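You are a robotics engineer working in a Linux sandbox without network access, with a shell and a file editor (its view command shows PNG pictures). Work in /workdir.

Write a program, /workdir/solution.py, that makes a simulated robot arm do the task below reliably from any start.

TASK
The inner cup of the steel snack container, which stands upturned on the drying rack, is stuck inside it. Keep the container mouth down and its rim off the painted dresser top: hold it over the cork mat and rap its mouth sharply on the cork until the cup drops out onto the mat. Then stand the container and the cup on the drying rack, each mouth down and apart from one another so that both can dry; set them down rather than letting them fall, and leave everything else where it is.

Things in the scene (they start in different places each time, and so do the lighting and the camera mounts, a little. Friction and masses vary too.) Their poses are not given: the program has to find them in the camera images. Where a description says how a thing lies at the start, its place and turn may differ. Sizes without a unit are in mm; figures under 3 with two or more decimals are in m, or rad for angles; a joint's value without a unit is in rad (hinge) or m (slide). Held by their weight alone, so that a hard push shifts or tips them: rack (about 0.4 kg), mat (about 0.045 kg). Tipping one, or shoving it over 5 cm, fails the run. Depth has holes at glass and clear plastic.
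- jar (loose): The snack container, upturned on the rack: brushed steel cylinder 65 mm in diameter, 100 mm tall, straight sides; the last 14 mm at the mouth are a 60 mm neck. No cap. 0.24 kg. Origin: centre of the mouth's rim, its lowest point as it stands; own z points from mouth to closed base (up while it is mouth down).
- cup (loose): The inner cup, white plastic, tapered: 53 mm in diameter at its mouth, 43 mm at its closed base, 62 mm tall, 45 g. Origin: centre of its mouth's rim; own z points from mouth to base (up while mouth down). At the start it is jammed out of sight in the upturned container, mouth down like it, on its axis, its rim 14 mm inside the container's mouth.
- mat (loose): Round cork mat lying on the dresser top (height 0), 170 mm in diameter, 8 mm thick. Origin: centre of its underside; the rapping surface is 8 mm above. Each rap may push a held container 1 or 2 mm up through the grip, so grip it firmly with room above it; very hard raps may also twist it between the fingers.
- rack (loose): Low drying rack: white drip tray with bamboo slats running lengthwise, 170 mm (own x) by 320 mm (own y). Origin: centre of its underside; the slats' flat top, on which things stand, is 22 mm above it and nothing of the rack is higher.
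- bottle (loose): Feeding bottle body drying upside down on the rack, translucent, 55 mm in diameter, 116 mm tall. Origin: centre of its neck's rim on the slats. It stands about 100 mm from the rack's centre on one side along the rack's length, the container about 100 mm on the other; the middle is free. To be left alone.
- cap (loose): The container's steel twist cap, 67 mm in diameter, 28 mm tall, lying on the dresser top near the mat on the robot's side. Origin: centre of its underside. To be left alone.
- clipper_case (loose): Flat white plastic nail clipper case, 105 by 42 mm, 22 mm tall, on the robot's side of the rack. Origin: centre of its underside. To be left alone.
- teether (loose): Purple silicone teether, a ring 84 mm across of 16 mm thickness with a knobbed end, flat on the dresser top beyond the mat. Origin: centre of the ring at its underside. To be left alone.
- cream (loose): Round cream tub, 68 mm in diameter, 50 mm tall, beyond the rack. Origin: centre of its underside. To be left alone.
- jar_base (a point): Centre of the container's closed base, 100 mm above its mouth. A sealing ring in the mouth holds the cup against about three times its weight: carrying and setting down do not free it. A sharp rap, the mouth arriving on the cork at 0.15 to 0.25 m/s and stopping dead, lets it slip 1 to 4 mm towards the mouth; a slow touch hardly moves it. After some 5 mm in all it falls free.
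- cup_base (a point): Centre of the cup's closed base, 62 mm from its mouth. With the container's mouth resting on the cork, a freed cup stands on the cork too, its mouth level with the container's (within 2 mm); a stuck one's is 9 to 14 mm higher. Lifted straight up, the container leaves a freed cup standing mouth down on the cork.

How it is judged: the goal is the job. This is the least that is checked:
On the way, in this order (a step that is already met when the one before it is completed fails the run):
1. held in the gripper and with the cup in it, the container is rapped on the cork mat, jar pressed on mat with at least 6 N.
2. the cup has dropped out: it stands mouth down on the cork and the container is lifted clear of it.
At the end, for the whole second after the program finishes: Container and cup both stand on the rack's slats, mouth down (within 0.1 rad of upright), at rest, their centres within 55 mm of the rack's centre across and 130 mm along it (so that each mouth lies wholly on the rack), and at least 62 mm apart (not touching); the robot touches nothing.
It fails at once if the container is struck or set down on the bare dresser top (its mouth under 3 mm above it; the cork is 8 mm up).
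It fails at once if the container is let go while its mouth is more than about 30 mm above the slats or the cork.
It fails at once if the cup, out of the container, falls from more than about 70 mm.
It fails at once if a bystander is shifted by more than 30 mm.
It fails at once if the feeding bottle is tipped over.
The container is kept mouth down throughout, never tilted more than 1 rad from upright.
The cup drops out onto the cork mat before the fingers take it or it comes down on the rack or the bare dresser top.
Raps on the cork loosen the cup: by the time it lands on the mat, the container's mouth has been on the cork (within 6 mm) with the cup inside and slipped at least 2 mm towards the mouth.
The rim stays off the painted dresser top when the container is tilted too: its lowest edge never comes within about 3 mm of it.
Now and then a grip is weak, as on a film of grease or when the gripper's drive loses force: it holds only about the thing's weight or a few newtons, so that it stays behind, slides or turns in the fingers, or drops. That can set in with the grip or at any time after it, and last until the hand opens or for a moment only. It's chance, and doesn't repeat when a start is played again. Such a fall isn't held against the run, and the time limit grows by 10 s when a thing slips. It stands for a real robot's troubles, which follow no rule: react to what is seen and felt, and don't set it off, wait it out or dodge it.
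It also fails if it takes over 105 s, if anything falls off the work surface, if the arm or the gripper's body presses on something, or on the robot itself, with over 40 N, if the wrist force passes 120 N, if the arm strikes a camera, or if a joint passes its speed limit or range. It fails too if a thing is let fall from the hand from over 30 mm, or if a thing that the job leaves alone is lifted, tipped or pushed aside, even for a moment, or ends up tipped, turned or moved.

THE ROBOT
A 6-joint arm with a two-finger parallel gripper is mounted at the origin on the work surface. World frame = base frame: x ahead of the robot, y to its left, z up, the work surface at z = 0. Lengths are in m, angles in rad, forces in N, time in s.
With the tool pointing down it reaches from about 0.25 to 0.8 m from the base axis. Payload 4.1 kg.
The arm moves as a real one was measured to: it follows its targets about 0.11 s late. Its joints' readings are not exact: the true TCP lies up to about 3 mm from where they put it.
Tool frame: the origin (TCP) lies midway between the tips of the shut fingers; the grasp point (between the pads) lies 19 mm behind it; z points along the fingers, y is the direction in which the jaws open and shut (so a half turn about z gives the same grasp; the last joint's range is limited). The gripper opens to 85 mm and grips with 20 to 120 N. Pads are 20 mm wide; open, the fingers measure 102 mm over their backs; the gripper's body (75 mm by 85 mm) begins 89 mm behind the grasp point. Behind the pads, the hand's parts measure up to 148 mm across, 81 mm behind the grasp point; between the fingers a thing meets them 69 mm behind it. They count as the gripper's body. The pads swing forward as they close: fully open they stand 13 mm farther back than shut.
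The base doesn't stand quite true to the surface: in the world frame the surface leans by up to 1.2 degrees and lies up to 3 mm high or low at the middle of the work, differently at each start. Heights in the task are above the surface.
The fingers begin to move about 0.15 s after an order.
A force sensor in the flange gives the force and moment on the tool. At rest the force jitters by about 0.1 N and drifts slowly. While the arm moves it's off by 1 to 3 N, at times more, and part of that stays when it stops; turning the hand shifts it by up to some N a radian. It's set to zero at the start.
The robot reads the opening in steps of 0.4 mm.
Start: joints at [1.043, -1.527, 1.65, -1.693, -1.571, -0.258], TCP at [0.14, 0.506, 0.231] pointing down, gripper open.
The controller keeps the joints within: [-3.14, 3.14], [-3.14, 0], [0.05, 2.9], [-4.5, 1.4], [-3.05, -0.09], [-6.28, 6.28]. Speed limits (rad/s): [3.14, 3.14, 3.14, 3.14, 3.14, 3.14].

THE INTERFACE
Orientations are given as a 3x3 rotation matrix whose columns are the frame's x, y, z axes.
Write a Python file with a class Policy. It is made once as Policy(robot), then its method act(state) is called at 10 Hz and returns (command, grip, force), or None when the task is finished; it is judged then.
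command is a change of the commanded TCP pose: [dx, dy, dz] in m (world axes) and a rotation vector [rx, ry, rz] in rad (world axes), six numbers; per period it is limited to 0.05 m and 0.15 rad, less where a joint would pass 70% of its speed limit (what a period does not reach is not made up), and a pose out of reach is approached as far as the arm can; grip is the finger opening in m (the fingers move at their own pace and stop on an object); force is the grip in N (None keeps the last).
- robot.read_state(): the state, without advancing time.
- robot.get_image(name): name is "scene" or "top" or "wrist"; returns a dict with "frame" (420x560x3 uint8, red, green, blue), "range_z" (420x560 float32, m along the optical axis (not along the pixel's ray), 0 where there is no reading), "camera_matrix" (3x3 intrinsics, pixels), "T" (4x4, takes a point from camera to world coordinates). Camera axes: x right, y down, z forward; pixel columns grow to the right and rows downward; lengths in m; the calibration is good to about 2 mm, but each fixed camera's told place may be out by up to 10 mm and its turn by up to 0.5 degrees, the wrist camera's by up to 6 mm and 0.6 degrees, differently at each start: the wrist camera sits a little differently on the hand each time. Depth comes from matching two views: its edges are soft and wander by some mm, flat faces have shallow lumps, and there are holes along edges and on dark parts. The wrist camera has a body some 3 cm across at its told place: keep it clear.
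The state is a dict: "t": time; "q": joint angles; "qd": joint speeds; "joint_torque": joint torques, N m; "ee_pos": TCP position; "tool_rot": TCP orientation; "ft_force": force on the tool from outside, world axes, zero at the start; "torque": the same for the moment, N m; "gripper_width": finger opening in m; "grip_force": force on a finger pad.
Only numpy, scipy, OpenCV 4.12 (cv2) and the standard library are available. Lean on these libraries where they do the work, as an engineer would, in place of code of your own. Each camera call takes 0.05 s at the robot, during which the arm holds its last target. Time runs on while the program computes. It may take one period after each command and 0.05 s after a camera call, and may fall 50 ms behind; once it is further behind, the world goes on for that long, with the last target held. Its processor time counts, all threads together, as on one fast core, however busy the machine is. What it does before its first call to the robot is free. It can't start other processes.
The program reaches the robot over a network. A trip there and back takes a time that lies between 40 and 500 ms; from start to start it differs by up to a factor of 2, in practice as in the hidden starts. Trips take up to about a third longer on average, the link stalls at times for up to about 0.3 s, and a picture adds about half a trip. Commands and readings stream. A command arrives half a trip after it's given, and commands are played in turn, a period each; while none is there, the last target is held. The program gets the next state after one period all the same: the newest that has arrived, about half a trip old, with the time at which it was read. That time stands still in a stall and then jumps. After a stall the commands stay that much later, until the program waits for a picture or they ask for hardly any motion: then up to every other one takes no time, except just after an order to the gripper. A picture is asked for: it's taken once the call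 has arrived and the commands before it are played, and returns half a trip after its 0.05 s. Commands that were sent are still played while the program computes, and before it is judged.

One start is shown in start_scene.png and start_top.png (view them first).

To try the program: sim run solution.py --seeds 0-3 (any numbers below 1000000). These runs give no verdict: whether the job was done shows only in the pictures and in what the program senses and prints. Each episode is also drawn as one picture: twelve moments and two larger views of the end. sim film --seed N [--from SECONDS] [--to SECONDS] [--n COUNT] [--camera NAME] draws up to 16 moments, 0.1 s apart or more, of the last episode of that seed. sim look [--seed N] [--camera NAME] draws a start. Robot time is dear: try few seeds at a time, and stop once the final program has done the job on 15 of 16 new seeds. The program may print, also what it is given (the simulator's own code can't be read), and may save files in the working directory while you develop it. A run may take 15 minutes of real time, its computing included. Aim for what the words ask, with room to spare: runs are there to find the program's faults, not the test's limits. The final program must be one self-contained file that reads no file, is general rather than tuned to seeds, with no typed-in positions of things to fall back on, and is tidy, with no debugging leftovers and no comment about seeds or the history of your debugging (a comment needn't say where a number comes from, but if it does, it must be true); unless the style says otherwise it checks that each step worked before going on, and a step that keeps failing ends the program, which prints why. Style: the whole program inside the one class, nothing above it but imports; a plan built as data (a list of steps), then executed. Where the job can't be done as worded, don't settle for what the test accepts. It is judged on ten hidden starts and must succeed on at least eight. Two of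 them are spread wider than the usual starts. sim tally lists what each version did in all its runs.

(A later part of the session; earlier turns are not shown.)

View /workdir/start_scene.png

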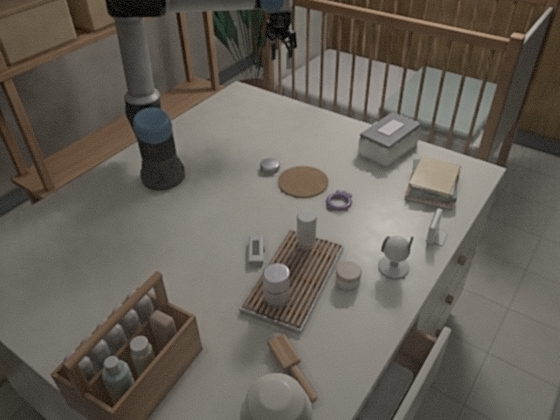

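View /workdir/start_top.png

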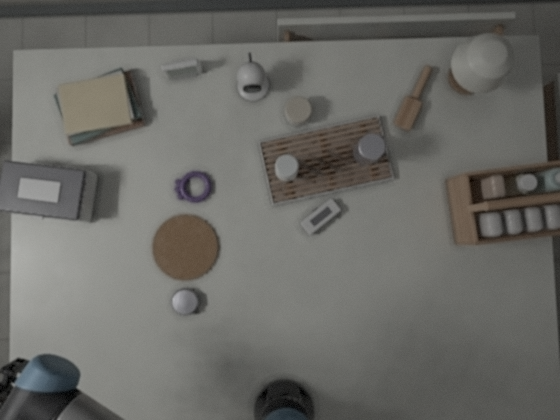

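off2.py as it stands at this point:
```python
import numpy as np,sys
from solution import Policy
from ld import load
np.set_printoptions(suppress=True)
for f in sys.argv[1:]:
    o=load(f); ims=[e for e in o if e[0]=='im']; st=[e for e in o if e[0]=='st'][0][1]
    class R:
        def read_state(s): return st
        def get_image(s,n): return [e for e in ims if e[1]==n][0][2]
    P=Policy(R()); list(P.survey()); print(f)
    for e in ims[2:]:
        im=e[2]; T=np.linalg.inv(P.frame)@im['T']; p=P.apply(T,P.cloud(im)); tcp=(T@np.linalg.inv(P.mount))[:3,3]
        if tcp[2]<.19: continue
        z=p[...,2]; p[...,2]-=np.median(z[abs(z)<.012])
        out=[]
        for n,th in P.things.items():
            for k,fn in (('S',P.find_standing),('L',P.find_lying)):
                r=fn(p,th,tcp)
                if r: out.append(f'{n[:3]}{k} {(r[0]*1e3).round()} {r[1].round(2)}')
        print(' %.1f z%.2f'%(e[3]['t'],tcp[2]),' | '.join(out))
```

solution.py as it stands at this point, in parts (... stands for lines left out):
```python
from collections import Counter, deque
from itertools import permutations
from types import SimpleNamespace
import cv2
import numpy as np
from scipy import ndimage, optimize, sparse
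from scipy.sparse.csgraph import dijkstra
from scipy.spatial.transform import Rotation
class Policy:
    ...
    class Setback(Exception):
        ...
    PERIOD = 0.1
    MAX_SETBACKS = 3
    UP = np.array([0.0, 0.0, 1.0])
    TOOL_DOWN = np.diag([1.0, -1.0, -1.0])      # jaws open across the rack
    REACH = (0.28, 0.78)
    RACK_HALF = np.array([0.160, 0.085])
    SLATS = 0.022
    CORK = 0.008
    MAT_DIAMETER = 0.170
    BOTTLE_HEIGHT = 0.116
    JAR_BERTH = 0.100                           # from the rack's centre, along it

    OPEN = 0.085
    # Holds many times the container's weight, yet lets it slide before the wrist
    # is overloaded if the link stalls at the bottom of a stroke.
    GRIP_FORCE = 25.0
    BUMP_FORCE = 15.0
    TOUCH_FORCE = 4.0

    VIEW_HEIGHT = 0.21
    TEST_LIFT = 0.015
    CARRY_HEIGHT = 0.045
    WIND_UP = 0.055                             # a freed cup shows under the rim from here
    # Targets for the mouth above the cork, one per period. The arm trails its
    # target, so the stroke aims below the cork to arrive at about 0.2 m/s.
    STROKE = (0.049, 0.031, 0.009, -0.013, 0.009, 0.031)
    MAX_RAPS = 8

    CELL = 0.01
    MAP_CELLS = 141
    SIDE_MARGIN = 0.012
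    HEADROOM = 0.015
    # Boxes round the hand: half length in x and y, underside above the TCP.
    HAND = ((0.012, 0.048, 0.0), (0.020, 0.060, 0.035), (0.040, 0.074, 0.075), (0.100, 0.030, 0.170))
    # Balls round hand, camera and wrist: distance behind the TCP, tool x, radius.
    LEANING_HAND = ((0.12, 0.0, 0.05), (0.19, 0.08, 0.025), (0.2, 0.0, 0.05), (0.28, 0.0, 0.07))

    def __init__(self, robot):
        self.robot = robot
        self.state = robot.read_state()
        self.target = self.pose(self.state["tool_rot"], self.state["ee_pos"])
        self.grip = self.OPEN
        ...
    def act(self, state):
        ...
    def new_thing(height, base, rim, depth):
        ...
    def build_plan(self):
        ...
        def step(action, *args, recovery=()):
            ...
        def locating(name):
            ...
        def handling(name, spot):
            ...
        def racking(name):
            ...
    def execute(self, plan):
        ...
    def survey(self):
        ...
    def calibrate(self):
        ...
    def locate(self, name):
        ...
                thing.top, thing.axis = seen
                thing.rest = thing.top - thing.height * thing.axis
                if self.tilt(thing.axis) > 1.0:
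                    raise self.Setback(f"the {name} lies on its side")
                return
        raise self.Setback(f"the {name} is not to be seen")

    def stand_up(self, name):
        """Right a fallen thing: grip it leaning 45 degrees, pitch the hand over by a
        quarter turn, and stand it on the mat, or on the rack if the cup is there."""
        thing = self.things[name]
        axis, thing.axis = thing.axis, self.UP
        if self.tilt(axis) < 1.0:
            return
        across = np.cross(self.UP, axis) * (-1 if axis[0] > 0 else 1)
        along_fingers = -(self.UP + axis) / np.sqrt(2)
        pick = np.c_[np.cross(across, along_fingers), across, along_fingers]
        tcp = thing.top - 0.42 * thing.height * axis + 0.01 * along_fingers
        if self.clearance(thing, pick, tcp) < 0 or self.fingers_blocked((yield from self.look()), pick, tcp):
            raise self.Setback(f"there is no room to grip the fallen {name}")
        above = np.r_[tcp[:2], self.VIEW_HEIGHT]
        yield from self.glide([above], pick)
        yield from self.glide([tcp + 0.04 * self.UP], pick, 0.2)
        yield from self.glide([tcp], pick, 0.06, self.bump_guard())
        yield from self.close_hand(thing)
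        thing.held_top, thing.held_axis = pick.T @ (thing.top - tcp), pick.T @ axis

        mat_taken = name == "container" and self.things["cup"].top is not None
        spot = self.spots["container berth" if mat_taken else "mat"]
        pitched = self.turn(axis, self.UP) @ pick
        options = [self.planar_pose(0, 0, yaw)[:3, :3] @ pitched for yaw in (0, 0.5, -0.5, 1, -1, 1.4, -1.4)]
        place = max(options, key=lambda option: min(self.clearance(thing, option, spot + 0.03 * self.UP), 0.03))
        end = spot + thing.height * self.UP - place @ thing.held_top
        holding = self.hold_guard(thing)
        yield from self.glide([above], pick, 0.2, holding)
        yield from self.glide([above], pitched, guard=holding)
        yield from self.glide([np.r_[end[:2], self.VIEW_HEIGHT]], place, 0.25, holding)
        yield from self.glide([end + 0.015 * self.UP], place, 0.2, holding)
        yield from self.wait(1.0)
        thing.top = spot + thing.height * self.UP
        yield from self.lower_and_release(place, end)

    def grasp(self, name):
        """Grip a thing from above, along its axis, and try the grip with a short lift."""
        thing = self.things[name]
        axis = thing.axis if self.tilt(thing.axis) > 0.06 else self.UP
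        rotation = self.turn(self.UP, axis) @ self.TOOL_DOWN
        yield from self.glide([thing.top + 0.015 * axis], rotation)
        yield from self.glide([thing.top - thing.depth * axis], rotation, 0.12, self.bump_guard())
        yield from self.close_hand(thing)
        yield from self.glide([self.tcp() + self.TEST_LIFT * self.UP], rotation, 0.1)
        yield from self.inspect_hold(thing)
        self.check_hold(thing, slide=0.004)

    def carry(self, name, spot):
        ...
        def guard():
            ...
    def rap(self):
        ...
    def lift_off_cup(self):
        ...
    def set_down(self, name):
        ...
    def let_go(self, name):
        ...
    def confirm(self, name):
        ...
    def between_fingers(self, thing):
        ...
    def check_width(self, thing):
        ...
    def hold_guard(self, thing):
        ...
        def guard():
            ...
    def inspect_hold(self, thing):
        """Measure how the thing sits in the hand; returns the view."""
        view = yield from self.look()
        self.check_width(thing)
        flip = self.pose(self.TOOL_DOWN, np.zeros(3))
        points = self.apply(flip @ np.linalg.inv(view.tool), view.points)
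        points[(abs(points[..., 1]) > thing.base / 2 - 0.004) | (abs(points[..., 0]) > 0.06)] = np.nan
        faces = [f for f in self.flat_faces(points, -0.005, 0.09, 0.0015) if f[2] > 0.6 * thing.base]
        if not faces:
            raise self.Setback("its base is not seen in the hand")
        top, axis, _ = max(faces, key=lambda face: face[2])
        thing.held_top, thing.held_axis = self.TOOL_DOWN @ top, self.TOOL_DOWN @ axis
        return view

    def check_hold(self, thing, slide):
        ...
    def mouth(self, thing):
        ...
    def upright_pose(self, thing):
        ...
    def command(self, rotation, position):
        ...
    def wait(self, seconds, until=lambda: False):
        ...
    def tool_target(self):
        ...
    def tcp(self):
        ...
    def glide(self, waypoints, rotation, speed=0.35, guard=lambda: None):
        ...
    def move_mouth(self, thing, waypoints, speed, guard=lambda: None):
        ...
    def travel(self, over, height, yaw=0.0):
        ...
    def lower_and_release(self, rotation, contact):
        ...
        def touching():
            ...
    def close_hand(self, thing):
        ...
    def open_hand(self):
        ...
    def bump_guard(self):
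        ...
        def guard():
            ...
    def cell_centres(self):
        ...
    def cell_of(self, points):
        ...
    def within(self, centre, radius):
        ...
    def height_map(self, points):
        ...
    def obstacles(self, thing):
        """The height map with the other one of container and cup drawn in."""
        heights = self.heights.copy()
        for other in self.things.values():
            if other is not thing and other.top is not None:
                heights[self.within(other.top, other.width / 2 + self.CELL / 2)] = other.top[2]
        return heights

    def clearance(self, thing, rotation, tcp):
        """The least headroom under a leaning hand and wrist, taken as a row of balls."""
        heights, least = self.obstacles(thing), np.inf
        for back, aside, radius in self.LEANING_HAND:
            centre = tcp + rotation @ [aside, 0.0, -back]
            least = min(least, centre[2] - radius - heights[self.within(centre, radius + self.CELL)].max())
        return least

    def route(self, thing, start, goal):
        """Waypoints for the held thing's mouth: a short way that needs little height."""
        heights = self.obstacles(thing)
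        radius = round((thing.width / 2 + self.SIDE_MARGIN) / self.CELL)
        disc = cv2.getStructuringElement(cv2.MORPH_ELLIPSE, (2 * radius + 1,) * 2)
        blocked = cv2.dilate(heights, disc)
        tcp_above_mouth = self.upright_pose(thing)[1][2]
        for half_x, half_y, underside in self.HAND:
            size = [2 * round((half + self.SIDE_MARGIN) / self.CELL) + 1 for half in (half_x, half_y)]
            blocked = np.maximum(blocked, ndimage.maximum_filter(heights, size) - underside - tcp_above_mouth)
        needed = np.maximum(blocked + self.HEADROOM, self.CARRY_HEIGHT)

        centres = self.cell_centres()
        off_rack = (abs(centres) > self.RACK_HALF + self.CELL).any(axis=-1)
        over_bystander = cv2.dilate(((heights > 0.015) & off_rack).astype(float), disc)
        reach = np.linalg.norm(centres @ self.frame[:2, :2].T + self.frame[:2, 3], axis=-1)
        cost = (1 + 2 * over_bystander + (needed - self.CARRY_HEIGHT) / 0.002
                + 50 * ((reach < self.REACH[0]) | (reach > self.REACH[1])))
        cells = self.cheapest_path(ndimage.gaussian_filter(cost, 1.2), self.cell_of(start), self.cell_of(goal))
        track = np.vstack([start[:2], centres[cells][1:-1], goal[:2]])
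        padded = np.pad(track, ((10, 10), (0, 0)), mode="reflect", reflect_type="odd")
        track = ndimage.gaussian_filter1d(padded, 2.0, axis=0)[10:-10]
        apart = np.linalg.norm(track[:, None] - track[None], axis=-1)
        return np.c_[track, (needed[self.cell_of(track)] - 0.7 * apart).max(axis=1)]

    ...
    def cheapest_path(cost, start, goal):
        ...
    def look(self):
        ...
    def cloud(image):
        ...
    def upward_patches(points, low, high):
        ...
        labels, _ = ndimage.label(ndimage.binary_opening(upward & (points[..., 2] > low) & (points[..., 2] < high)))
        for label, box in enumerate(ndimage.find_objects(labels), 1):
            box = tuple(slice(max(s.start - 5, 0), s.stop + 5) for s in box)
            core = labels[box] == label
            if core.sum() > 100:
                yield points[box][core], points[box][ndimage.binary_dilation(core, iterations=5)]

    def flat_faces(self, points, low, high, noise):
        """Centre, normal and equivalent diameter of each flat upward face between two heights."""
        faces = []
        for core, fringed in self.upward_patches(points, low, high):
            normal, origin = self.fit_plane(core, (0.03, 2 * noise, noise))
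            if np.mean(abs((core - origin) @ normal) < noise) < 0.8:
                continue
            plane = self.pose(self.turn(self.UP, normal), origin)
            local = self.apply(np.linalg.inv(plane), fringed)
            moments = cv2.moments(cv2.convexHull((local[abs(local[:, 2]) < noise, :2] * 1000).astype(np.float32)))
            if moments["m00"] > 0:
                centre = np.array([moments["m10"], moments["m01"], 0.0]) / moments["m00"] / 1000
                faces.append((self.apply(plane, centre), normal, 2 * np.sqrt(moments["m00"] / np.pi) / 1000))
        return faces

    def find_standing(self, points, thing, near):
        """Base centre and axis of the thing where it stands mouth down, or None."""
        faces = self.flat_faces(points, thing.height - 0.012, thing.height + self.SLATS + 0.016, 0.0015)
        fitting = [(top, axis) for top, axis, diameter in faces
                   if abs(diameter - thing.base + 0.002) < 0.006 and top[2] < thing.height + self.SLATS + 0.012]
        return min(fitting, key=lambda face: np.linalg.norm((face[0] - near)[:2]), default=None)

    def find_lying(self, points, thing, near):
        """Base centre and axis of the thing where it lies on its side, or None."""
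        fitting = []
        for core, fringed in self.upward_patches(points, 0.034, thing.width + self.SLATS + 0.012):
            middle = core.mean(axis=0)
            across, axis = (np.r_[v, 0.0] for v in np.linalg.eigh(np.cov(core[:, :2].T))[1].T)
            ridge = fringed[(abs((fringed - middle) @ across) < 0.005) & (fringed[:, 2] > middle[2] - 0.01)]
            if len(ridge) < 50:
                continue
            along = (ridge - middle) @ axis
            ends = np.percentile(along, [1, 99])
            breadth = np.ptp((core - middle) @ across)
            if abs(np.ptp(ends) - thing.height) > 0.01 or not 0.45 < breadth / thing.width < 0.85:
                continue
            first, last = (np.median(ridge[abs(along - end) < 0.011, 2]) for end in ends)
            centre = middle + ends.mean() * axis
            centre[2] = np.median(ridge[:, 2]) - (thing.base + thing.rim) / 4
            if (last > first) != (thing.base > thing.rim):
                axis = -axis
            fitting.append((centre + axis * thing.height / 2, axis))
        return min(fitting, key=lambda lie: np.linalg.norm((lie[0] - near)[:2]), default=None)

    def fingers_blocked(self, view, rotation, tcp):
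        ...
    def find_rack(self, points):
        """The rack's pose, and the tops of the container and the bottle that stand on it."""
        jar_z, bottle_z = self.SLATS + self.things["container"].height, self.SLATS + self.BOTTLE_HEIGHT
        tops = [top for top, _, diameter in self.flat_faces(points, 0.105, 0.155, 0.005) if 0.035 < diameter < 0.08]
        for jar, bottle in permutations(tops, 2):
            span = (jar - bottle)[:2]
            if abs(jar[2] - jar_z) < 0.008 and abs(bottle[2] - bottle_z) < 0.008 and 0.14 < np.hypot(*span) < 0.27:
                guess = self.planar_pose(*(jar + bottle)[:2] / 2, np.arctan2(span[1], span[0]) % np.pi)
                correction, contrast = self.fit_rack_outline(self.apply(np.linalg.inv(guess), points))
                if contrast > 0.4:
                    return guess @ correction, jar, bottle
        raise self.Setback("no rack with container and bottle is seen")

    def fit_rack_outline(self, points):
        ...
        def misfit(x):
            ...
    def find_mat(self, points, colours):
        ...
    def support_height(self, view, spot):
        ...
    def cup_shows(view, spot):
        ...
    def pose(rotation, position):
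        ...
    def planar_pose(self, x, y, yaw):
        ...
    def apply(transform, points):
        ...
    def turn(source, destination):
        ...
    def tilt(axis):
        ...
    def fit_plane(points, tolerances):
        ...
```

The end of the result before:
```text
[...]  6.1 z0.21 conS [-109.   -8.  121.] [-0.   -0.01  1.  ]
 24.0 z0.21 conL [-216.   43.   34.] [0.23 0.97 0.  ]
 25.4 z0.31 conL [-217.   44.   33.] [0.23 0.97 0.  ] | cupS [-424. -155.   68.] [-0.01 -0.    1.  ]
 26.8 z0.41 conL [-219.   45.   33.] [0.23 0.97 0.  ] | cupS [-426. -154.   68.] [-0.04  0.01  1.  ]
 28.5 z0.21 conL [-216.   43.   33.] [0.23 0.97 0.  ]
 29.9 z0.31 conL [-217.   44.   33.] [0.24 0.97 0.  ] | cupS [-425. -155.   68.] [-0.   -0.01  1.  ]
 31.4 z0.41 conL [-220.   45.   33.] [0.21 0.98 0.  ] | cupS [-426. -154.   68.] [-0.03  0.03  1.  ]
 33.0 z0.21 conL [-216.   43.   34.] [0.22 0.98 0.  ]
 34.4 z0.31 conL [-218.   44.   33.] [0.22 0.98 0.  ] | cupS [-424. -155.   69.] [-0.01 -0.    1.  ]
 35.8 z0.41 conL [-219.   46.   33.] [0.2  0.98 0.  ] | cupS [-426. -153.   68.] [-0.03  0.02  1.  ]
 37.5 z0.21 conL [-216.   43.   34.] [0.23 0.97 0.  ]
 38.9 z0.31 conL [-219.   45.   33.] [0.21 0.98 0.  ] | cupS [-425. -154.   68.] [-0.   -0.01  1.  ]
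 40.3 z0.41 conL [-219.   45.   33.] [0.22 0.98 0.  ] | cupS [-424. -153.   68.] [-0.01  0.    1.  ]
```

```bash
cd /workdir; python3 - <<'E'
s=open('solution.py').read()
def rep(a,b):
    global s
    assert s.count(a)==1,(s.count(a),a)
    s=s.replace(a,b)
rep('''            normal, origin = self.fit_plane(core, (0.03, 2 * noise, noise))
            if np.mean(abs((core - origin) @ normal) < noise) < 0.8:
                continue
            plane = self.pose(self.turn(self.UP, normal), origin)
''','''            plane = self.plane_of(core, noise)
            if plane is None:
                continue
''')
rep("self.apply(plane, centre), normal,","self.apply(plane, centre), plane[:3, 2],")
rep('''    def flat_faces(''','''    def plane_of(self, patch, noise):
        """The pose of the plane in which a patch lies, or None if it is curved."""
        normal, origin = self.fit_plane(patch, (0.03, 2 * noise, noise))
        flat = np.mean(abs((patch - origin) @ normal) < noise) > 0.8
        return self.pose(self.turn(self.UP, normal), origin) if flat else None

    def flat_faces(''')
rep("            if len(ridge) < 50:","            if len(ridge) < 50 or self.plane_of(core, self.WRIST_NOISE) is not None:")
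rep("thing.height + self.SLATS + 0.016, 0.0015)","thing.height + self.SLATS + 0.02, self.WRIST_NOISE)")
rep('''        fitting = [(top, axis) for top, axis, diameter in faces
                   if abs(diameter - thing.base + 0.002) < 0.006 and top[2] < thing.height + self.SLATS + 0.012]
''','''        fitting = [(top, axis) for top, axis, diameter in faces if abs(diameter - thing.base + 0.002) < 0.006
                   and -0.006 < top[2] - thing.height < self.SLATS + 0.012]
''')
rep("-0.005, 0.09, 0.0015)","-0.005, 0.09, self.WRIST_NOISE)")
rep("0.105, 0.155, 0.005)","0.105, 0.155, self.TOP_NOISE)")
rep("    CELL = 0.01\n","    WRIST_NOISE = 0.0015                        # how far depth may stray on a flat face\n    TOP_NOISE = 0.005\n\n    CELL = 0.01\n")
open('solution.py','w').write(s)
E
python3 off2.py d/r21469*.pkl | awk 'NR%2==0' | cut -c1-140; sed -i '/STROKE/d' inj.py; cat solution.py rec.py inj.py > dev.py; sim run dev.py --seeds 6-8 | grep -v support
```

```text
 3.1 z0.21 conS [-105.   -7.  121.] [ 0.   -0.02  1.  ]
 23.0 z0.21 conS [-231.  -77.  100.] [ 0.01 -0.01  1.  ]
 32.3 z0.21 conS [-101.   -2.  121.] [ 0.01 -0.01  1.  ]
 43.9 z0.21 cupL [-287. -100.   23.] [0.65 0.76 0.  ]
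 46.5 z0.41 cupL [-289.  -98.   22.] [0.63 0.78 0.  ]
 49.5 z0.31 cupL [-291.  -98.   23.] [0.57 0.82 0.  ]
 52.5 z0.21 cupL [-287. -100.   23.] [0.66 0.75 0.  ]
 55.2 z0.41 cupL [-290.  -98.   22.] [0.63 0.78 0.  ]
 58.2 z0.31 cupL [-289.  -99.   22.] [0.63 0.78 0.  ]
d/r214692_14777.pkl
 5.9 z0.21 conS [ 99.  10. 122.] [0.01 0.01 1.  ]
 27.8 z0.21 conS [-267.  156.  100.] [0. 0. 1.] | cupS [-382.  150.   70.] [0. 0. 1.]
 42.0 z0.21 cupS [-382.  151.   70.] [0.01 0.   1.  ]
 53.1 z0.21 cupL [-344.  108.   31.] [-0.89 -0.46  0.  ]
 68.5 z0.20 conS [100.   1. 121.] [0.01 0.   1.  ] | cupL [-38.  -5.  46.] [-0.95 -0.32  0.  ]
 80.6 z0.20 conS [101.   1. 121.] [0.01 0.   1.  ] | cupL [-35.  -4.  46.] [-0.96 -0.28  0.  ]
 92.7 z0.20 conS [102.   1. 121.] [0.01 0.   1.  ] | cupL [-32.  -3.  46.] [-0.95 -0.31  0.  ]
d/r214693_14772.pkl
 6.1 z0.21 conS [-109.   -8.  121.] [-0.   -0.01  1.  ]
 25.4 z0.31 conL [-217.   44.   33.] [0.23 0.97 0.  ] | cupS [-424. -155.   68.] [-0.01 -0.    1.  ]
 28.5 z0.21 conL [-216.   43.   33.] [0.23 0.97 0.  ]
 31.4 z0.41 conL [-220.   45.   33.] [0.21 0.98 0.  ] | cupS [-426. -154.   68.] [-0.03  0.03  1.  ]
 34.4 z0.31 conL [-218.   44.   33.] [0.22 0.98 0.  ] | cupS [-424. -155.   69.] [-0.01 -0.    1.  ]
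 37.5 z0.21 conL [-216.   43.   34.] [0.23 0.97 0.  ]
 40.3 z0.41 conL [-219.   45.   33.] [0.22 0.98 0.  ] | cupS [-424. -153.   68.] [-0.01  0.    1.  ]
seed 6: ran (89.83 s, 0.33 s of it while the program computed)
  peaks (forces smoothed over 0.04 s; joint_speed as a share of its limit): {'wrist_N': 44.56, 'joint_speed': 0.66}
  printed:
    d/r215026_21168.pkl
      cal [ 0.8 -3.   0. ] [0.0043 0.0046] {'mat': array([-429., -149.,    8.]), 'container berth': array([-100.,    0.,   22.]), 'cup berth': array([ 4.,  0., 22.])}
      9.4 hold [  0.4  -0.  -45.7] [-0.    -0.001] w64.3 g29 Fmax8
      13.2 hold [  0.3  -0.  -45.6] [ 0.    -0.001] w64.3 g29 Fmax0
      14.9 hold [  0.4  -0.  -46.5] [0.    0.004] w64.3 g30 Fmax9
      16.6 hold [  0.4  -0.1 -47.6] [-0.007  0.007] w64.3 g31 Fmax66
    The cup is out after 2 raps.
      17.6 hold [  0.5  -0.  -47.6] [-0.007  0.007] w64.3 g31 Fmax0
    INJECT drop container 18.9667
    19.9 s, 'carry container container berth': it is not between the fingers; trying again
      25.0 located container [-2.506e+02 -1.022e+02 -2.000e-01] [-0.001 -0.003] Fmax1
      28.3 hold [  0.   -0.  -47.2] [-0.001 -0.   ] w64.6 g28 Fmax7
      30.6 hold [  0.1   0.  -47.2] [-0.001 -0.   ] w64.6 g28 Fmax0
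      34.0 located container [-1.002e+02 -1.000e-01  2.210e+01] [-0.002 -0.003] Fmax17
      36.0 located cup [-429.  -148.4    7.4] [0.001 0.009] Fmax3
      39.3 hold [  0.7   0.1 -31.1] [-0.001 -0.001] w44.0 g26 Fmax10
    INJECT drop cup 40.65
    41.5 s, 'carry cup cup berth': it is not between the fingers; trying again
    46.7 s, 'locate cup': the cup lies on its side; trying again
      63.2 located cup [-420.2 -139.4    7.4] [0.006 0.004] Fmax16
      66.6 hold [ -0.1   0.2 -16.7] [ 0.    -0.001] w43.7 g2 Fmax8
    66.6 s, 'grasp cup': it has slid -15 mm in the fingers; trying again
      67.2 hold [ -0.2   0.2 -16.8] [-0.002  0.002] w43.7 g2 Fmax0
      67.7 hold [ -0.1   0.1 -16.7] [-0.001  0.002] w43.7 g2 Fmax0
      74.2 located cup [-420.8 -139.1    7.4] [ 0.004 -0.001] Fmax1
      77.5 hold [  0.4   0.2 -31.2] [-0.001 -0.   ] w43.7 g25 Fmax19
      83.7 hold [  0.3   0.2 -31.3] [0.001 0.002] w43.7 g25 Fmax2
      87.0 located cup [ 3.8 -0.2 22.3] [-0.002 -0.006] Fmax19
      88.5 located container [-100.3   -0.5   22.1] [-0.001 -0.   ] Fmax1
    Done: the container and the cup stand mouth down on the rack.
seed 7: ran (48.45 s, 0.28 s of it while the program computed)
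  peaks (forces smoothed over 0.04 s; joint_speed as a share of its limit): {'wrist_N': 56.32, 'joint_speed': 0.39}
  printed:
    d/r215026_21171.pkl
      cal [ 1.1 -0.2 -0. ] [ 0.0074 -0.0007] {'mat': array([-407., -241.,    8.]), 'container berth': array([-100.,    0.,   22.]), 'cup berth': array([-2.,  0., 22.])}
      8.8 hold [  0.1  -0.2 -45.7] [-0. -0.] w64.3 g33 Fmax8
      12.8 hold [  0.1  -0.2 -45.6] [-0.001 -0.   ] w64.3 g34 Fmax0
      14.4 hold [  0.2  -0.1 -46.5] [-0.001  0.007] w64.3 g34 Fmax83
      15.9 hold [  0.1  -0.1 -47.7] [-0.007  0.013] w64.3 g36 Fmax45
    The cup is out after 2 raps.
      16.9 hold [  0.3  -0.1 -47.7] [-0.006  0.012] w64.3 g36 Fmax0
    INJECT drop container 18.2583
    19.1 s, 'carry container container berth': it is not between the fingers; trying again
      23.9 located container [-250.  -141.9   -0.4] [ 0.001 -0.004] Fmax2
      27.1 hold [  0.4  -0.2 -48.1] [-0.001  0.001] w64.6 g28 Fmax6
      29.6 hold [  0.3  -0.2 -48.2] [-0.     0.001] w64.6 g28 Fmax0
      32.7 located container [-100.    -0.7   22. ] [ 0.    -0.004] Fmax28
      34.8 located cup [-407.7 -240.4    7. ] [ 0.004 -0.004] Fmax1
      38.1 hold [  0.6  -0.2 -32.1] [-0.002 -0.001] w44.4 g26 Fmax6
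    INJECT drop cup 39.3583
    40.3 s, 'carry cup cup berth': it is not between the fingers; trying again
    45.2 s, 'locate cup': the cup lies on its side; trying again
    45.2 s, 'stand_up cup': there is no room to grip the fallen cup; trying again
    45.8 s, 'locate cup': the cup lies on its side; trying again
    45.8 s, 'stand_up cup': there is no room to grip the fallen cup; trying again
    46.5 s, 'locate cup': the cup lies on its side; trying again
    46.5 s, 'stand_up cup': there is no room to grip the fallen cup; trying again
    Stopping: 'locate cup' keeps failing: the cup lies on its side
seed 8: ran (82.56 s, 0.38 s of it while the program computed)
  peaks (forces smoothed over 0.04 s; joint_speed as a share of its limit): {'wrist_N': 45.91, 'joint_speed': 0.47}
  printed:
    d/r215026_21170.pkl
      cal [ 2.3  0.1 -0. ] [ 0.003  -0.0039] {'mat': array([-386.,  151.,    8.]), 'container berth': array([100.,   0.,  22.]), 'cup berth': array([-2.,  0., 22.])}
      9.2 hold [  0.4  -0.2 -47.7] [0. 0.] w64.3 g29 Fmax7
      15.3 hold [  0.4  -0.1 -47.8] [0. 0.] w64.3 g29 Fmax0
      17.0 hold [  0.5  -0.2 -49.6] [-0.007  0.007] w64.3 g30 Fmax0
      18.6 hold [  0.7  -0.2 -51.5] [-0.017  0.009] w64.3 g31 Fmax0
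    The cup is out after 2 raps.
      19.7 hold [  0.7  -0.2 -51.5] [-0.017  0.009] w64.3 g31 Fmax0
    INJECT drop container 20.9833
    21.9 s, 'carry container container berth': it is not between the fingers; trying again
      27.1 located container [-251.   151.3   -0.8] [-0.001 -0.   ] Fmax1
      30.4 hold [  0.6  -0.1 -47.8] [-0.001  0.002] w64.3 g28 Fmax7
      35.4 hold [  0.7  -0.2 -47.7] [-0.     0.002] w64.3 g28 Fmax0
      38.6 located container [99.8 -0.7 22. ] [-0.001  0.001] Fmax14
      41.3 located cup [-384.8  152.7    6.6] [-0.006  0.002] Fmax2
      44.7 hold [  0.7  -0.1 -31.8] [-0.007  0.001] w44.4 g26 Fmax7
    INJECT drop cup 46.0
    46.9 s, 'carry cup cup berth': it is not between the fingers; trying again
    52.5 s, 'locate cup': the cup lies on its side; trying again
      68.2 located cup [-388.2  150.1    6.7] [-0.001  0.002] Fmax26
      71.7 hold [  0.3  -0.1 -31.7] [-0.006  0.   ] w44.4 g26 Fmax6
      76.1 hold [  0.3  -0.1 -31.7] [-0.005  0.002] w44.4 g26 Fmax1
      79.8 located cup [-1.9 -0.8 21.6] [-0.002  0.004] Fmax14
      81.2 located container [99.5 -0.4 22. ] [ 0.002 -0.001] Fmax1
    Done: the container and the cup stand mouth down on the rack.
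seed 6 drawn, picture: /workdir/pics/film_18_6.png
seed 7 drawn, picture: /workdir/pics/film_18_7.png
seed 8 drawn, picture: /workdir/pics/film_18_8.png
3 run
```

View /workdir/pics/film_18_7.png

```bash
cd /workdir; sim film --seed 6 --from 47 --to 63 --n 12; python3 off2.py d/r215026_21171.pkl | tail -2
```

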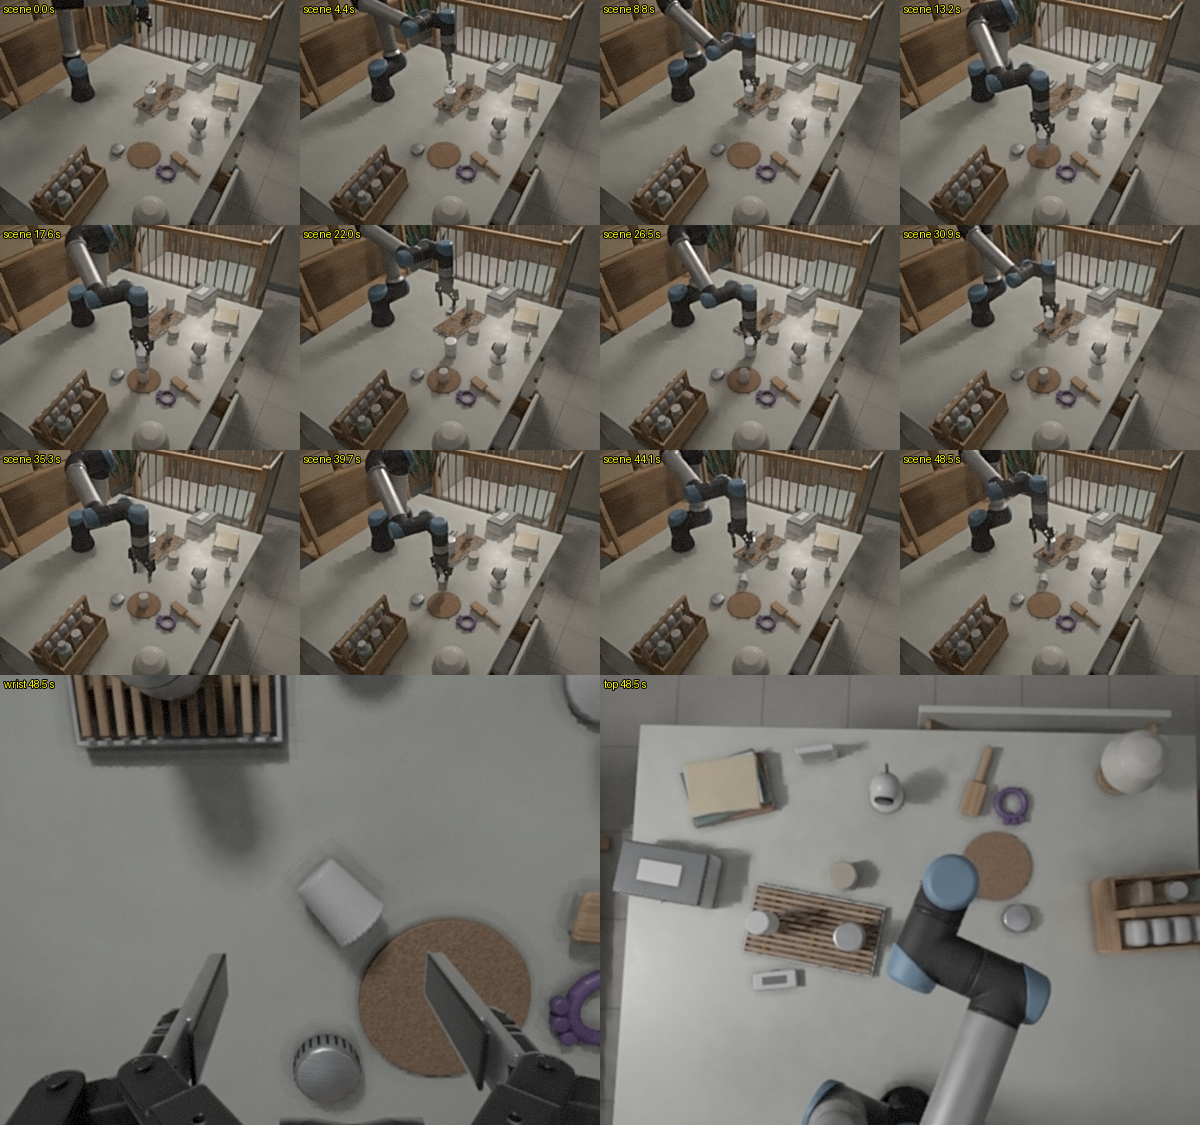

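```text
picture: /workdir/pics/part_0_6.png
 46.5 z0.21 cupL [-275. -111.   23.] [ 0.71  0.7  -0.  ]
 47.1 z0.21 cupL [-275. -110.   23.] [0.7  0.72 0.  ]
```

View /workdir/pics/part_0_6.png

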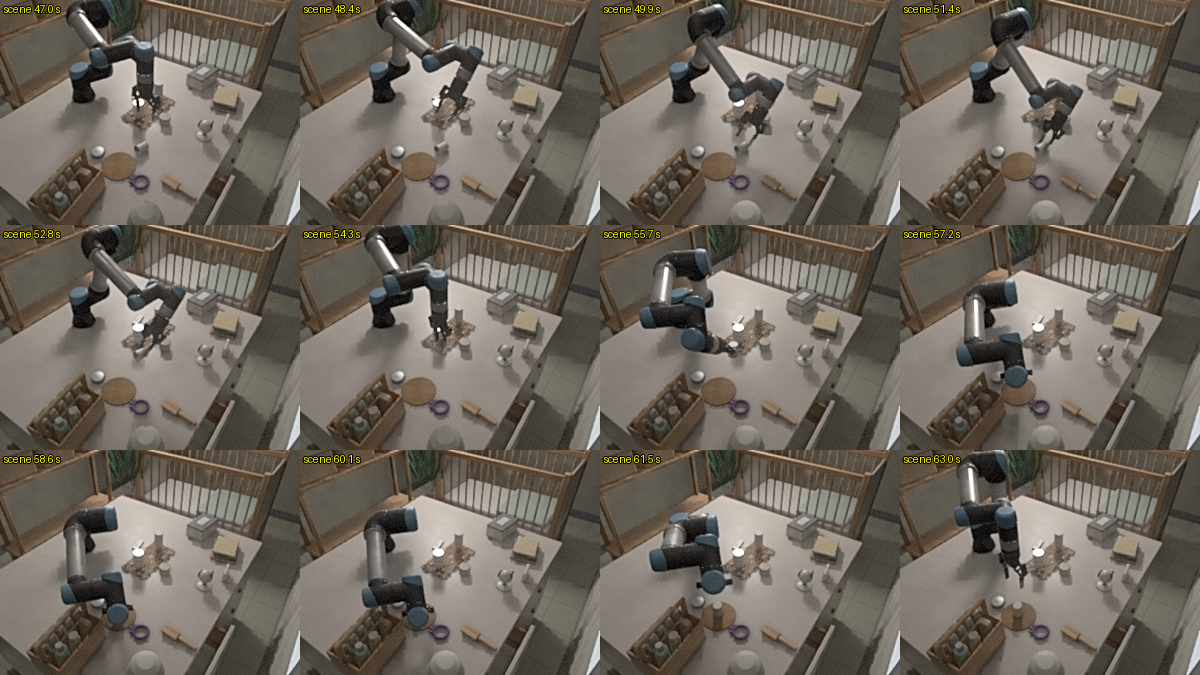

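```bash
cd /workdir; python3 - <<'E'
s=open('solution.py').read()
def rep(a,b):
    global s
    assert s.count(a)==1,(s.count(a),a)
    s=s.replace(a,b)
def between(a,b,new):
    global s
    i=s.index(a); j=s.index(b,i); s=s[:i]+new+s[j:]
between("    def stand_up(","    def grasp(",'''    def stand_up(self, name):
        """Right a fallen thing: grip it with the hand leaning, pitch the hand over by a
        quarter turn, and stand it on the mat, or on the rack if the cup is on the mat."""
        thing = self.things[name]
        axis, thing.axis = thing.axis, self.UP
        if self.tilt(axis) < 1.0:
            return
        mat_taken = name == "container" and self.things["cup"].top is not None
        spot = self.spots["container berth" if mat_taken else "mat"]
        way = max(self.ways_to_right(thing, axis, spot), key=lambda way: min(way.room, 0.03))
        view = yield from self.look()
        if way.room < 0.005 or self.fingers_blocked(view, way.pick, way.start):
            raise self.Setback(f"there is no room to grip the fallen {name}")

        above = np.r_[way.start[:2], self.VIEW_HEIGHT]
        holding = self.hold_guard(thing)
        yield from self.glide([above], way.pick)
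        yield from self.glide([way.start + 0.04 * self.UP], way.pick, 0.2)
        yield from self.glide([way.start], way.pick, 0.06, self.bump_guard())
        yield from self.close_hand(thing)
        yield from self.glide([above], way.pick, 0.2, holding)
        yield from self.glide([above], way.pitched, guard=holding)
        yield from self.glide([np.r_[way.end[:2], self.VIEW_HEIGHT]], way.place, 0.25, holding)
        yield from self.glide([way.end + 0.015 * self.UP], way.place, 0.2, holding)
        yield from self.wait(1.0)
        thing.top = spot + thing.height * self.UP
        yield from self.lower_and_release(way.place, way.end)

''')
between("    def clearance(","    def route(",'''    def ways_to_right(self, thing, axis, spot):
        """Tool poses that take a lying thing to stand at a spot, with the room they leave."""
        tops = np.dstack([self.cell_centres(), self.obstacles(thing)])

        def room(rotation, tcp):
            return min(np.linalg.norm(tops - tcp - rotation @ [aside, 0.0, -back], axis=-1).min() - radius
                       for back, aside, radius in self.LEANING_HAND)

        across = np.cross(self.UP, axis) * (-1 if axis[0] > 0 else 1)
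        for lean in (0.8, 0.55):
            along_fingers = -np.cos(lean) * self.UP - np.sin(lean) * axis
            pick = np.c_[np.cross(across, along_fingers), across, along_fingers]
            start = thing.top - 0.42 * thing.height * axis + 0.009 * along_fingers
            pitched = self.turn(axis, self.UP) @ pick
            for yaw in (0.0, 0.5, -0.5, 1.0, -1.0, 1.4, -1.4):
                place = self.planar_pose(0, 0, yaw)[:3, :3] @ pitched
                end = spot + thing.height * self.UP + place @ pick.T @ (start - thing.top)
                yield SimpleNamespace(pick=pick, start=start, pitched=pitched, place=place, end=end,
                                      room=min(room(pick, start), room(place, end)))

''')
rep("((0.12, 0.0, 0.05), (0.19, 0.08, 0.025), (0.2, 0.0, 0.05), (0.28, 0.0, 0.07))","((0.11, 0.0, 0.06), (0.19, 0.08, 0.03), (0.2, 0.0, 0.06), (0.3, 0.0, 0.09))")
rep("slide=0.004","slide=0.007")
rep("GRIP_FORCE = 25.0","GRIP_FORCE = 24.0")
open('solution.py','w').write(s)
E
cat solution.py rec.py inj.py > dev.py; sim run dev.py --seeds 7 | grep -v support
cat > inj2.py <<'E'


_Log = Policy
class Policy(_Log):
    _n=0; _open=0; _r=0
    def rap(s):
        s._r+=1; k=0
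        for c in _Log.rap(s):
            if c[0][2]>.02 and s._r==1 and not k: k=1; s._open=5; print('INJECT loose at rap',s.state['t'])
            yield c
    def carry(s,name,spot):
        trip=spot=='container berth' and s._n==0
        for c in _Log.carry(s,name,spot):
            if trip and abs(s.tcp()[0])<.165 and abs(s.tcp()[1])<.09: trip=False; s._n=1; s._open=4; print('INJECT drop at rack edge',s.state['t'])
            yield c
    _w=None
    def act(s,st):
        o=_Log.act(s,st)
        if o is not None and s._open>0:
            s._open-=1; s._w=s._w or st['gripper_width']+.005; o=(o[0],s._w,o[2])
        else: s._w=None
        return o
E
cat solution.py rec.py inj2.py > dev2.py; sim run dev2.py --seeds 9-10 | grep -v support
```

```text
seed 7: ran (44.54 s, 0.57 s of it while the program computed)
  peaks (forces smoothed over 0.04 s; joint_speed as a share of its limit): {'wrist_N': 52.95, 'joint_speed': 0.39}
  printed:
    d/r215273_27351.pkl
      cal [ 1.1 -0.  -0. ] [ 0.0074 -0.0007] {'mat': array([-407., -241.,    8.]), 'container berth': array([-100.,    0.,   22.]), 'cup berth': array([-2.,  0., 22.])}
      8.7 hold [  0.2  -0.  -48.1] [-0. -0.] w64.6 g27 Fmax7
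      12.7 hold [  0.3  -0.1 -48. ] [-0. -0.] w64.6 g27 Fmax0
      14.3 hold [  0.3  -0.  -49.9] [-0.004  0.008] w64.6 g29 Fmax74
      15.9 hold [  0.4  -0.  -51.6] [-0.009  0.013] w64.6 g31 Fmax69
    The cup is out after 2 raps.
      16.9 hold [  0.3   0.  -51.6] [-0.009  0.013] w64.6 g31 Fmax0
    INJECT drop container 18.25
    19.1 s, 'carry container container berth': it is not between the fingers; trying again
    26.5 s, 'locate container': the container is not to be seen; trying again
    32.2 s, 'locate container': the container is not to be seen; trying again
    37.7 s, 'locate container': the container is not to be seen; trying again
    Stopping: 'locate container' keeps failing: the container is not to be seen
seed 7 drawn, picture: /workdir/pics/film_19_7.png
1 run
seed 9: ran (60.43 s, 0.39 s of it while the program computed)
  peaks (forces smoothed over 0.04 s; joint_speed as a share of its limit): {'wrist_N': 41.7, 'joint_speed': 0.39}
  printed:
    d/r215337_29125.pkl
      cal [-0.2 -3.7 -0. ] [-0.0051 -0.0005] {'mat': array([-338.,    1.,    8.]), 'container berth': array([100.,   0.,  22.]), 'cup berth': array([-3.,  0., 22.])}
      9.1 hold [  0.5   0.1 -47.4] [0. 0.] w64.3 g27 Fmax4
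      15.4 hold [  0.5   0.1 -41.6] [-0.001  0.   ] w63.5 g35 Fmax0
    INJECT loose at rap 15.8333
    17.1 s, 'rap': it is not between the fingers; trying again
      20.6 located container [-336.2    2.     6.8] [-0.001 -0.003] Fmax2
      24.0 hold [  0.5   0.1 -41.3] [-0.003 -0.   ] w63.5 g34 Fmax3
      25.5 hold [  0.5  -0.  -41.3] [-0.003  0.001] w63.5 g34 Fmax0
    The cup is out after 0 raps.
      26.5 hold [  0.4   0.  -41.3] [-0.003 -0.   ] w63.5 g34 Fmax0
    INJECT drop at rack edge 29.05
    29.9 s, 'carry container container berth': it is not between the fingers; trying again
      34.9 located container [-25.3 -26.   21.7] [0.002 0.001] Fmax2
      38.4 hold [  0.4   0.1 -47.3] [-0.     0.001] w64.6 g27 Fmax12
      40.3 hold [  0.4   0.1 -47.3] [-0.001  0.001] w64.6 g27 Fmax0
      43.6 located container [99.5 -0.5 22. ] [0. 0.] Fmax12
      46.0 located cup [-336.5    2.     6.8] [-0.006  0.001] Fmax1
      49.4 hold [  0.1   0.1 -31.3] [-0.003 -0.001] w44.0 g24 Fmax4
      54.0 hold [  0.3   0.1 -31.3] [-0.001  0.001] w44.0 g24 Fmax0
      57.6 located cup [-3.4 -0.9 21.8] [ 0.002 -0.001] Fmax12
      59.0 located container [99.4 -0.4 22. ] [ 0.001 -0.   ] Fmax0
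    Done: the container and the cup stand mouth down on the rack.
seed 10: ran (51.28 s, 0.28 s of it while the program computed)
  peaks (forces smoothed over 0.04 s; joint_speed as a share of its limit): {'wrist_N': 41.23, 'joint_speed': 0.39}
  printed:
    d/r215337_29126.pkl
      cal [ 3.9  2.6 -0. ] [0.0012 0.0063] {'mat': array([314.,  89.,   8.]), 'container berth': array([-100.,    0.,   22.]), 'cup berth': array([ 5.,  0., 22.])}
      11.0 hold [  0.2  -0.  -47.9] [0.    0.001] w65.0 g27 Fmax4
      16.9 hold [  0.3  -0.  -47.9] [0.001 0.001] w65.0 g27 Fmax0
    INJECT loose at rap 17.2833
    18.4 s, 'rap': it is not between the fingers; trying again
      21.8 located container [312.7  91.3   8.5] [-0.  0.] Fmax61
      25.0 hold [  0.6  -0.  -48. ] [0. 0.] w65.0 g27 Fmax4
      26.6 hold [  0.5  -0.  -48. ] [ 0. -0.] w65.0 g27 Fmax0
    The cup is out after 0 raps.
      27.6 hold [  0.6  -0.  -48. ] [ 0.001 -0.   ] w65.0 g27 Fmax0
    INJECT drop at rack edge 31.2
      32.9 hold [  0.6  -0.1 -24.5] [0.    0.002] w64.3 g27 Fmax8
      35.7 located container [-101.1   -0.3   22. ] [ 0.001 -0.001] Fmax13
      38.0 located cup [313.1  91.9   8.4] [-0.001  0.   ] Fmax1
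      41.3 hold [  0.2  -0.1 -32. ] [0.002 0.   ] w45.1 g25 Fmax9
      45.2 hold [  0.2  -0.1 -32. ] [ 0.001 -0.003] w45.1 g25 Fmax1
      48.6 located cup [ 4.6 -0.9 22.1] [0.001 0.003] Fmax13
      49.9 located container [-1.009e+02 -1.000e-01  2.200e+01] [ 0.001 -0.003] Fmax1
    Done: the container and the cup stand mouth down on the rack.
seed 9 drawn, picture: /workdir/pics/film_21_9.png
seed 10 drawn, picture: /workdir/pics/film_21_10.png
2 run
```

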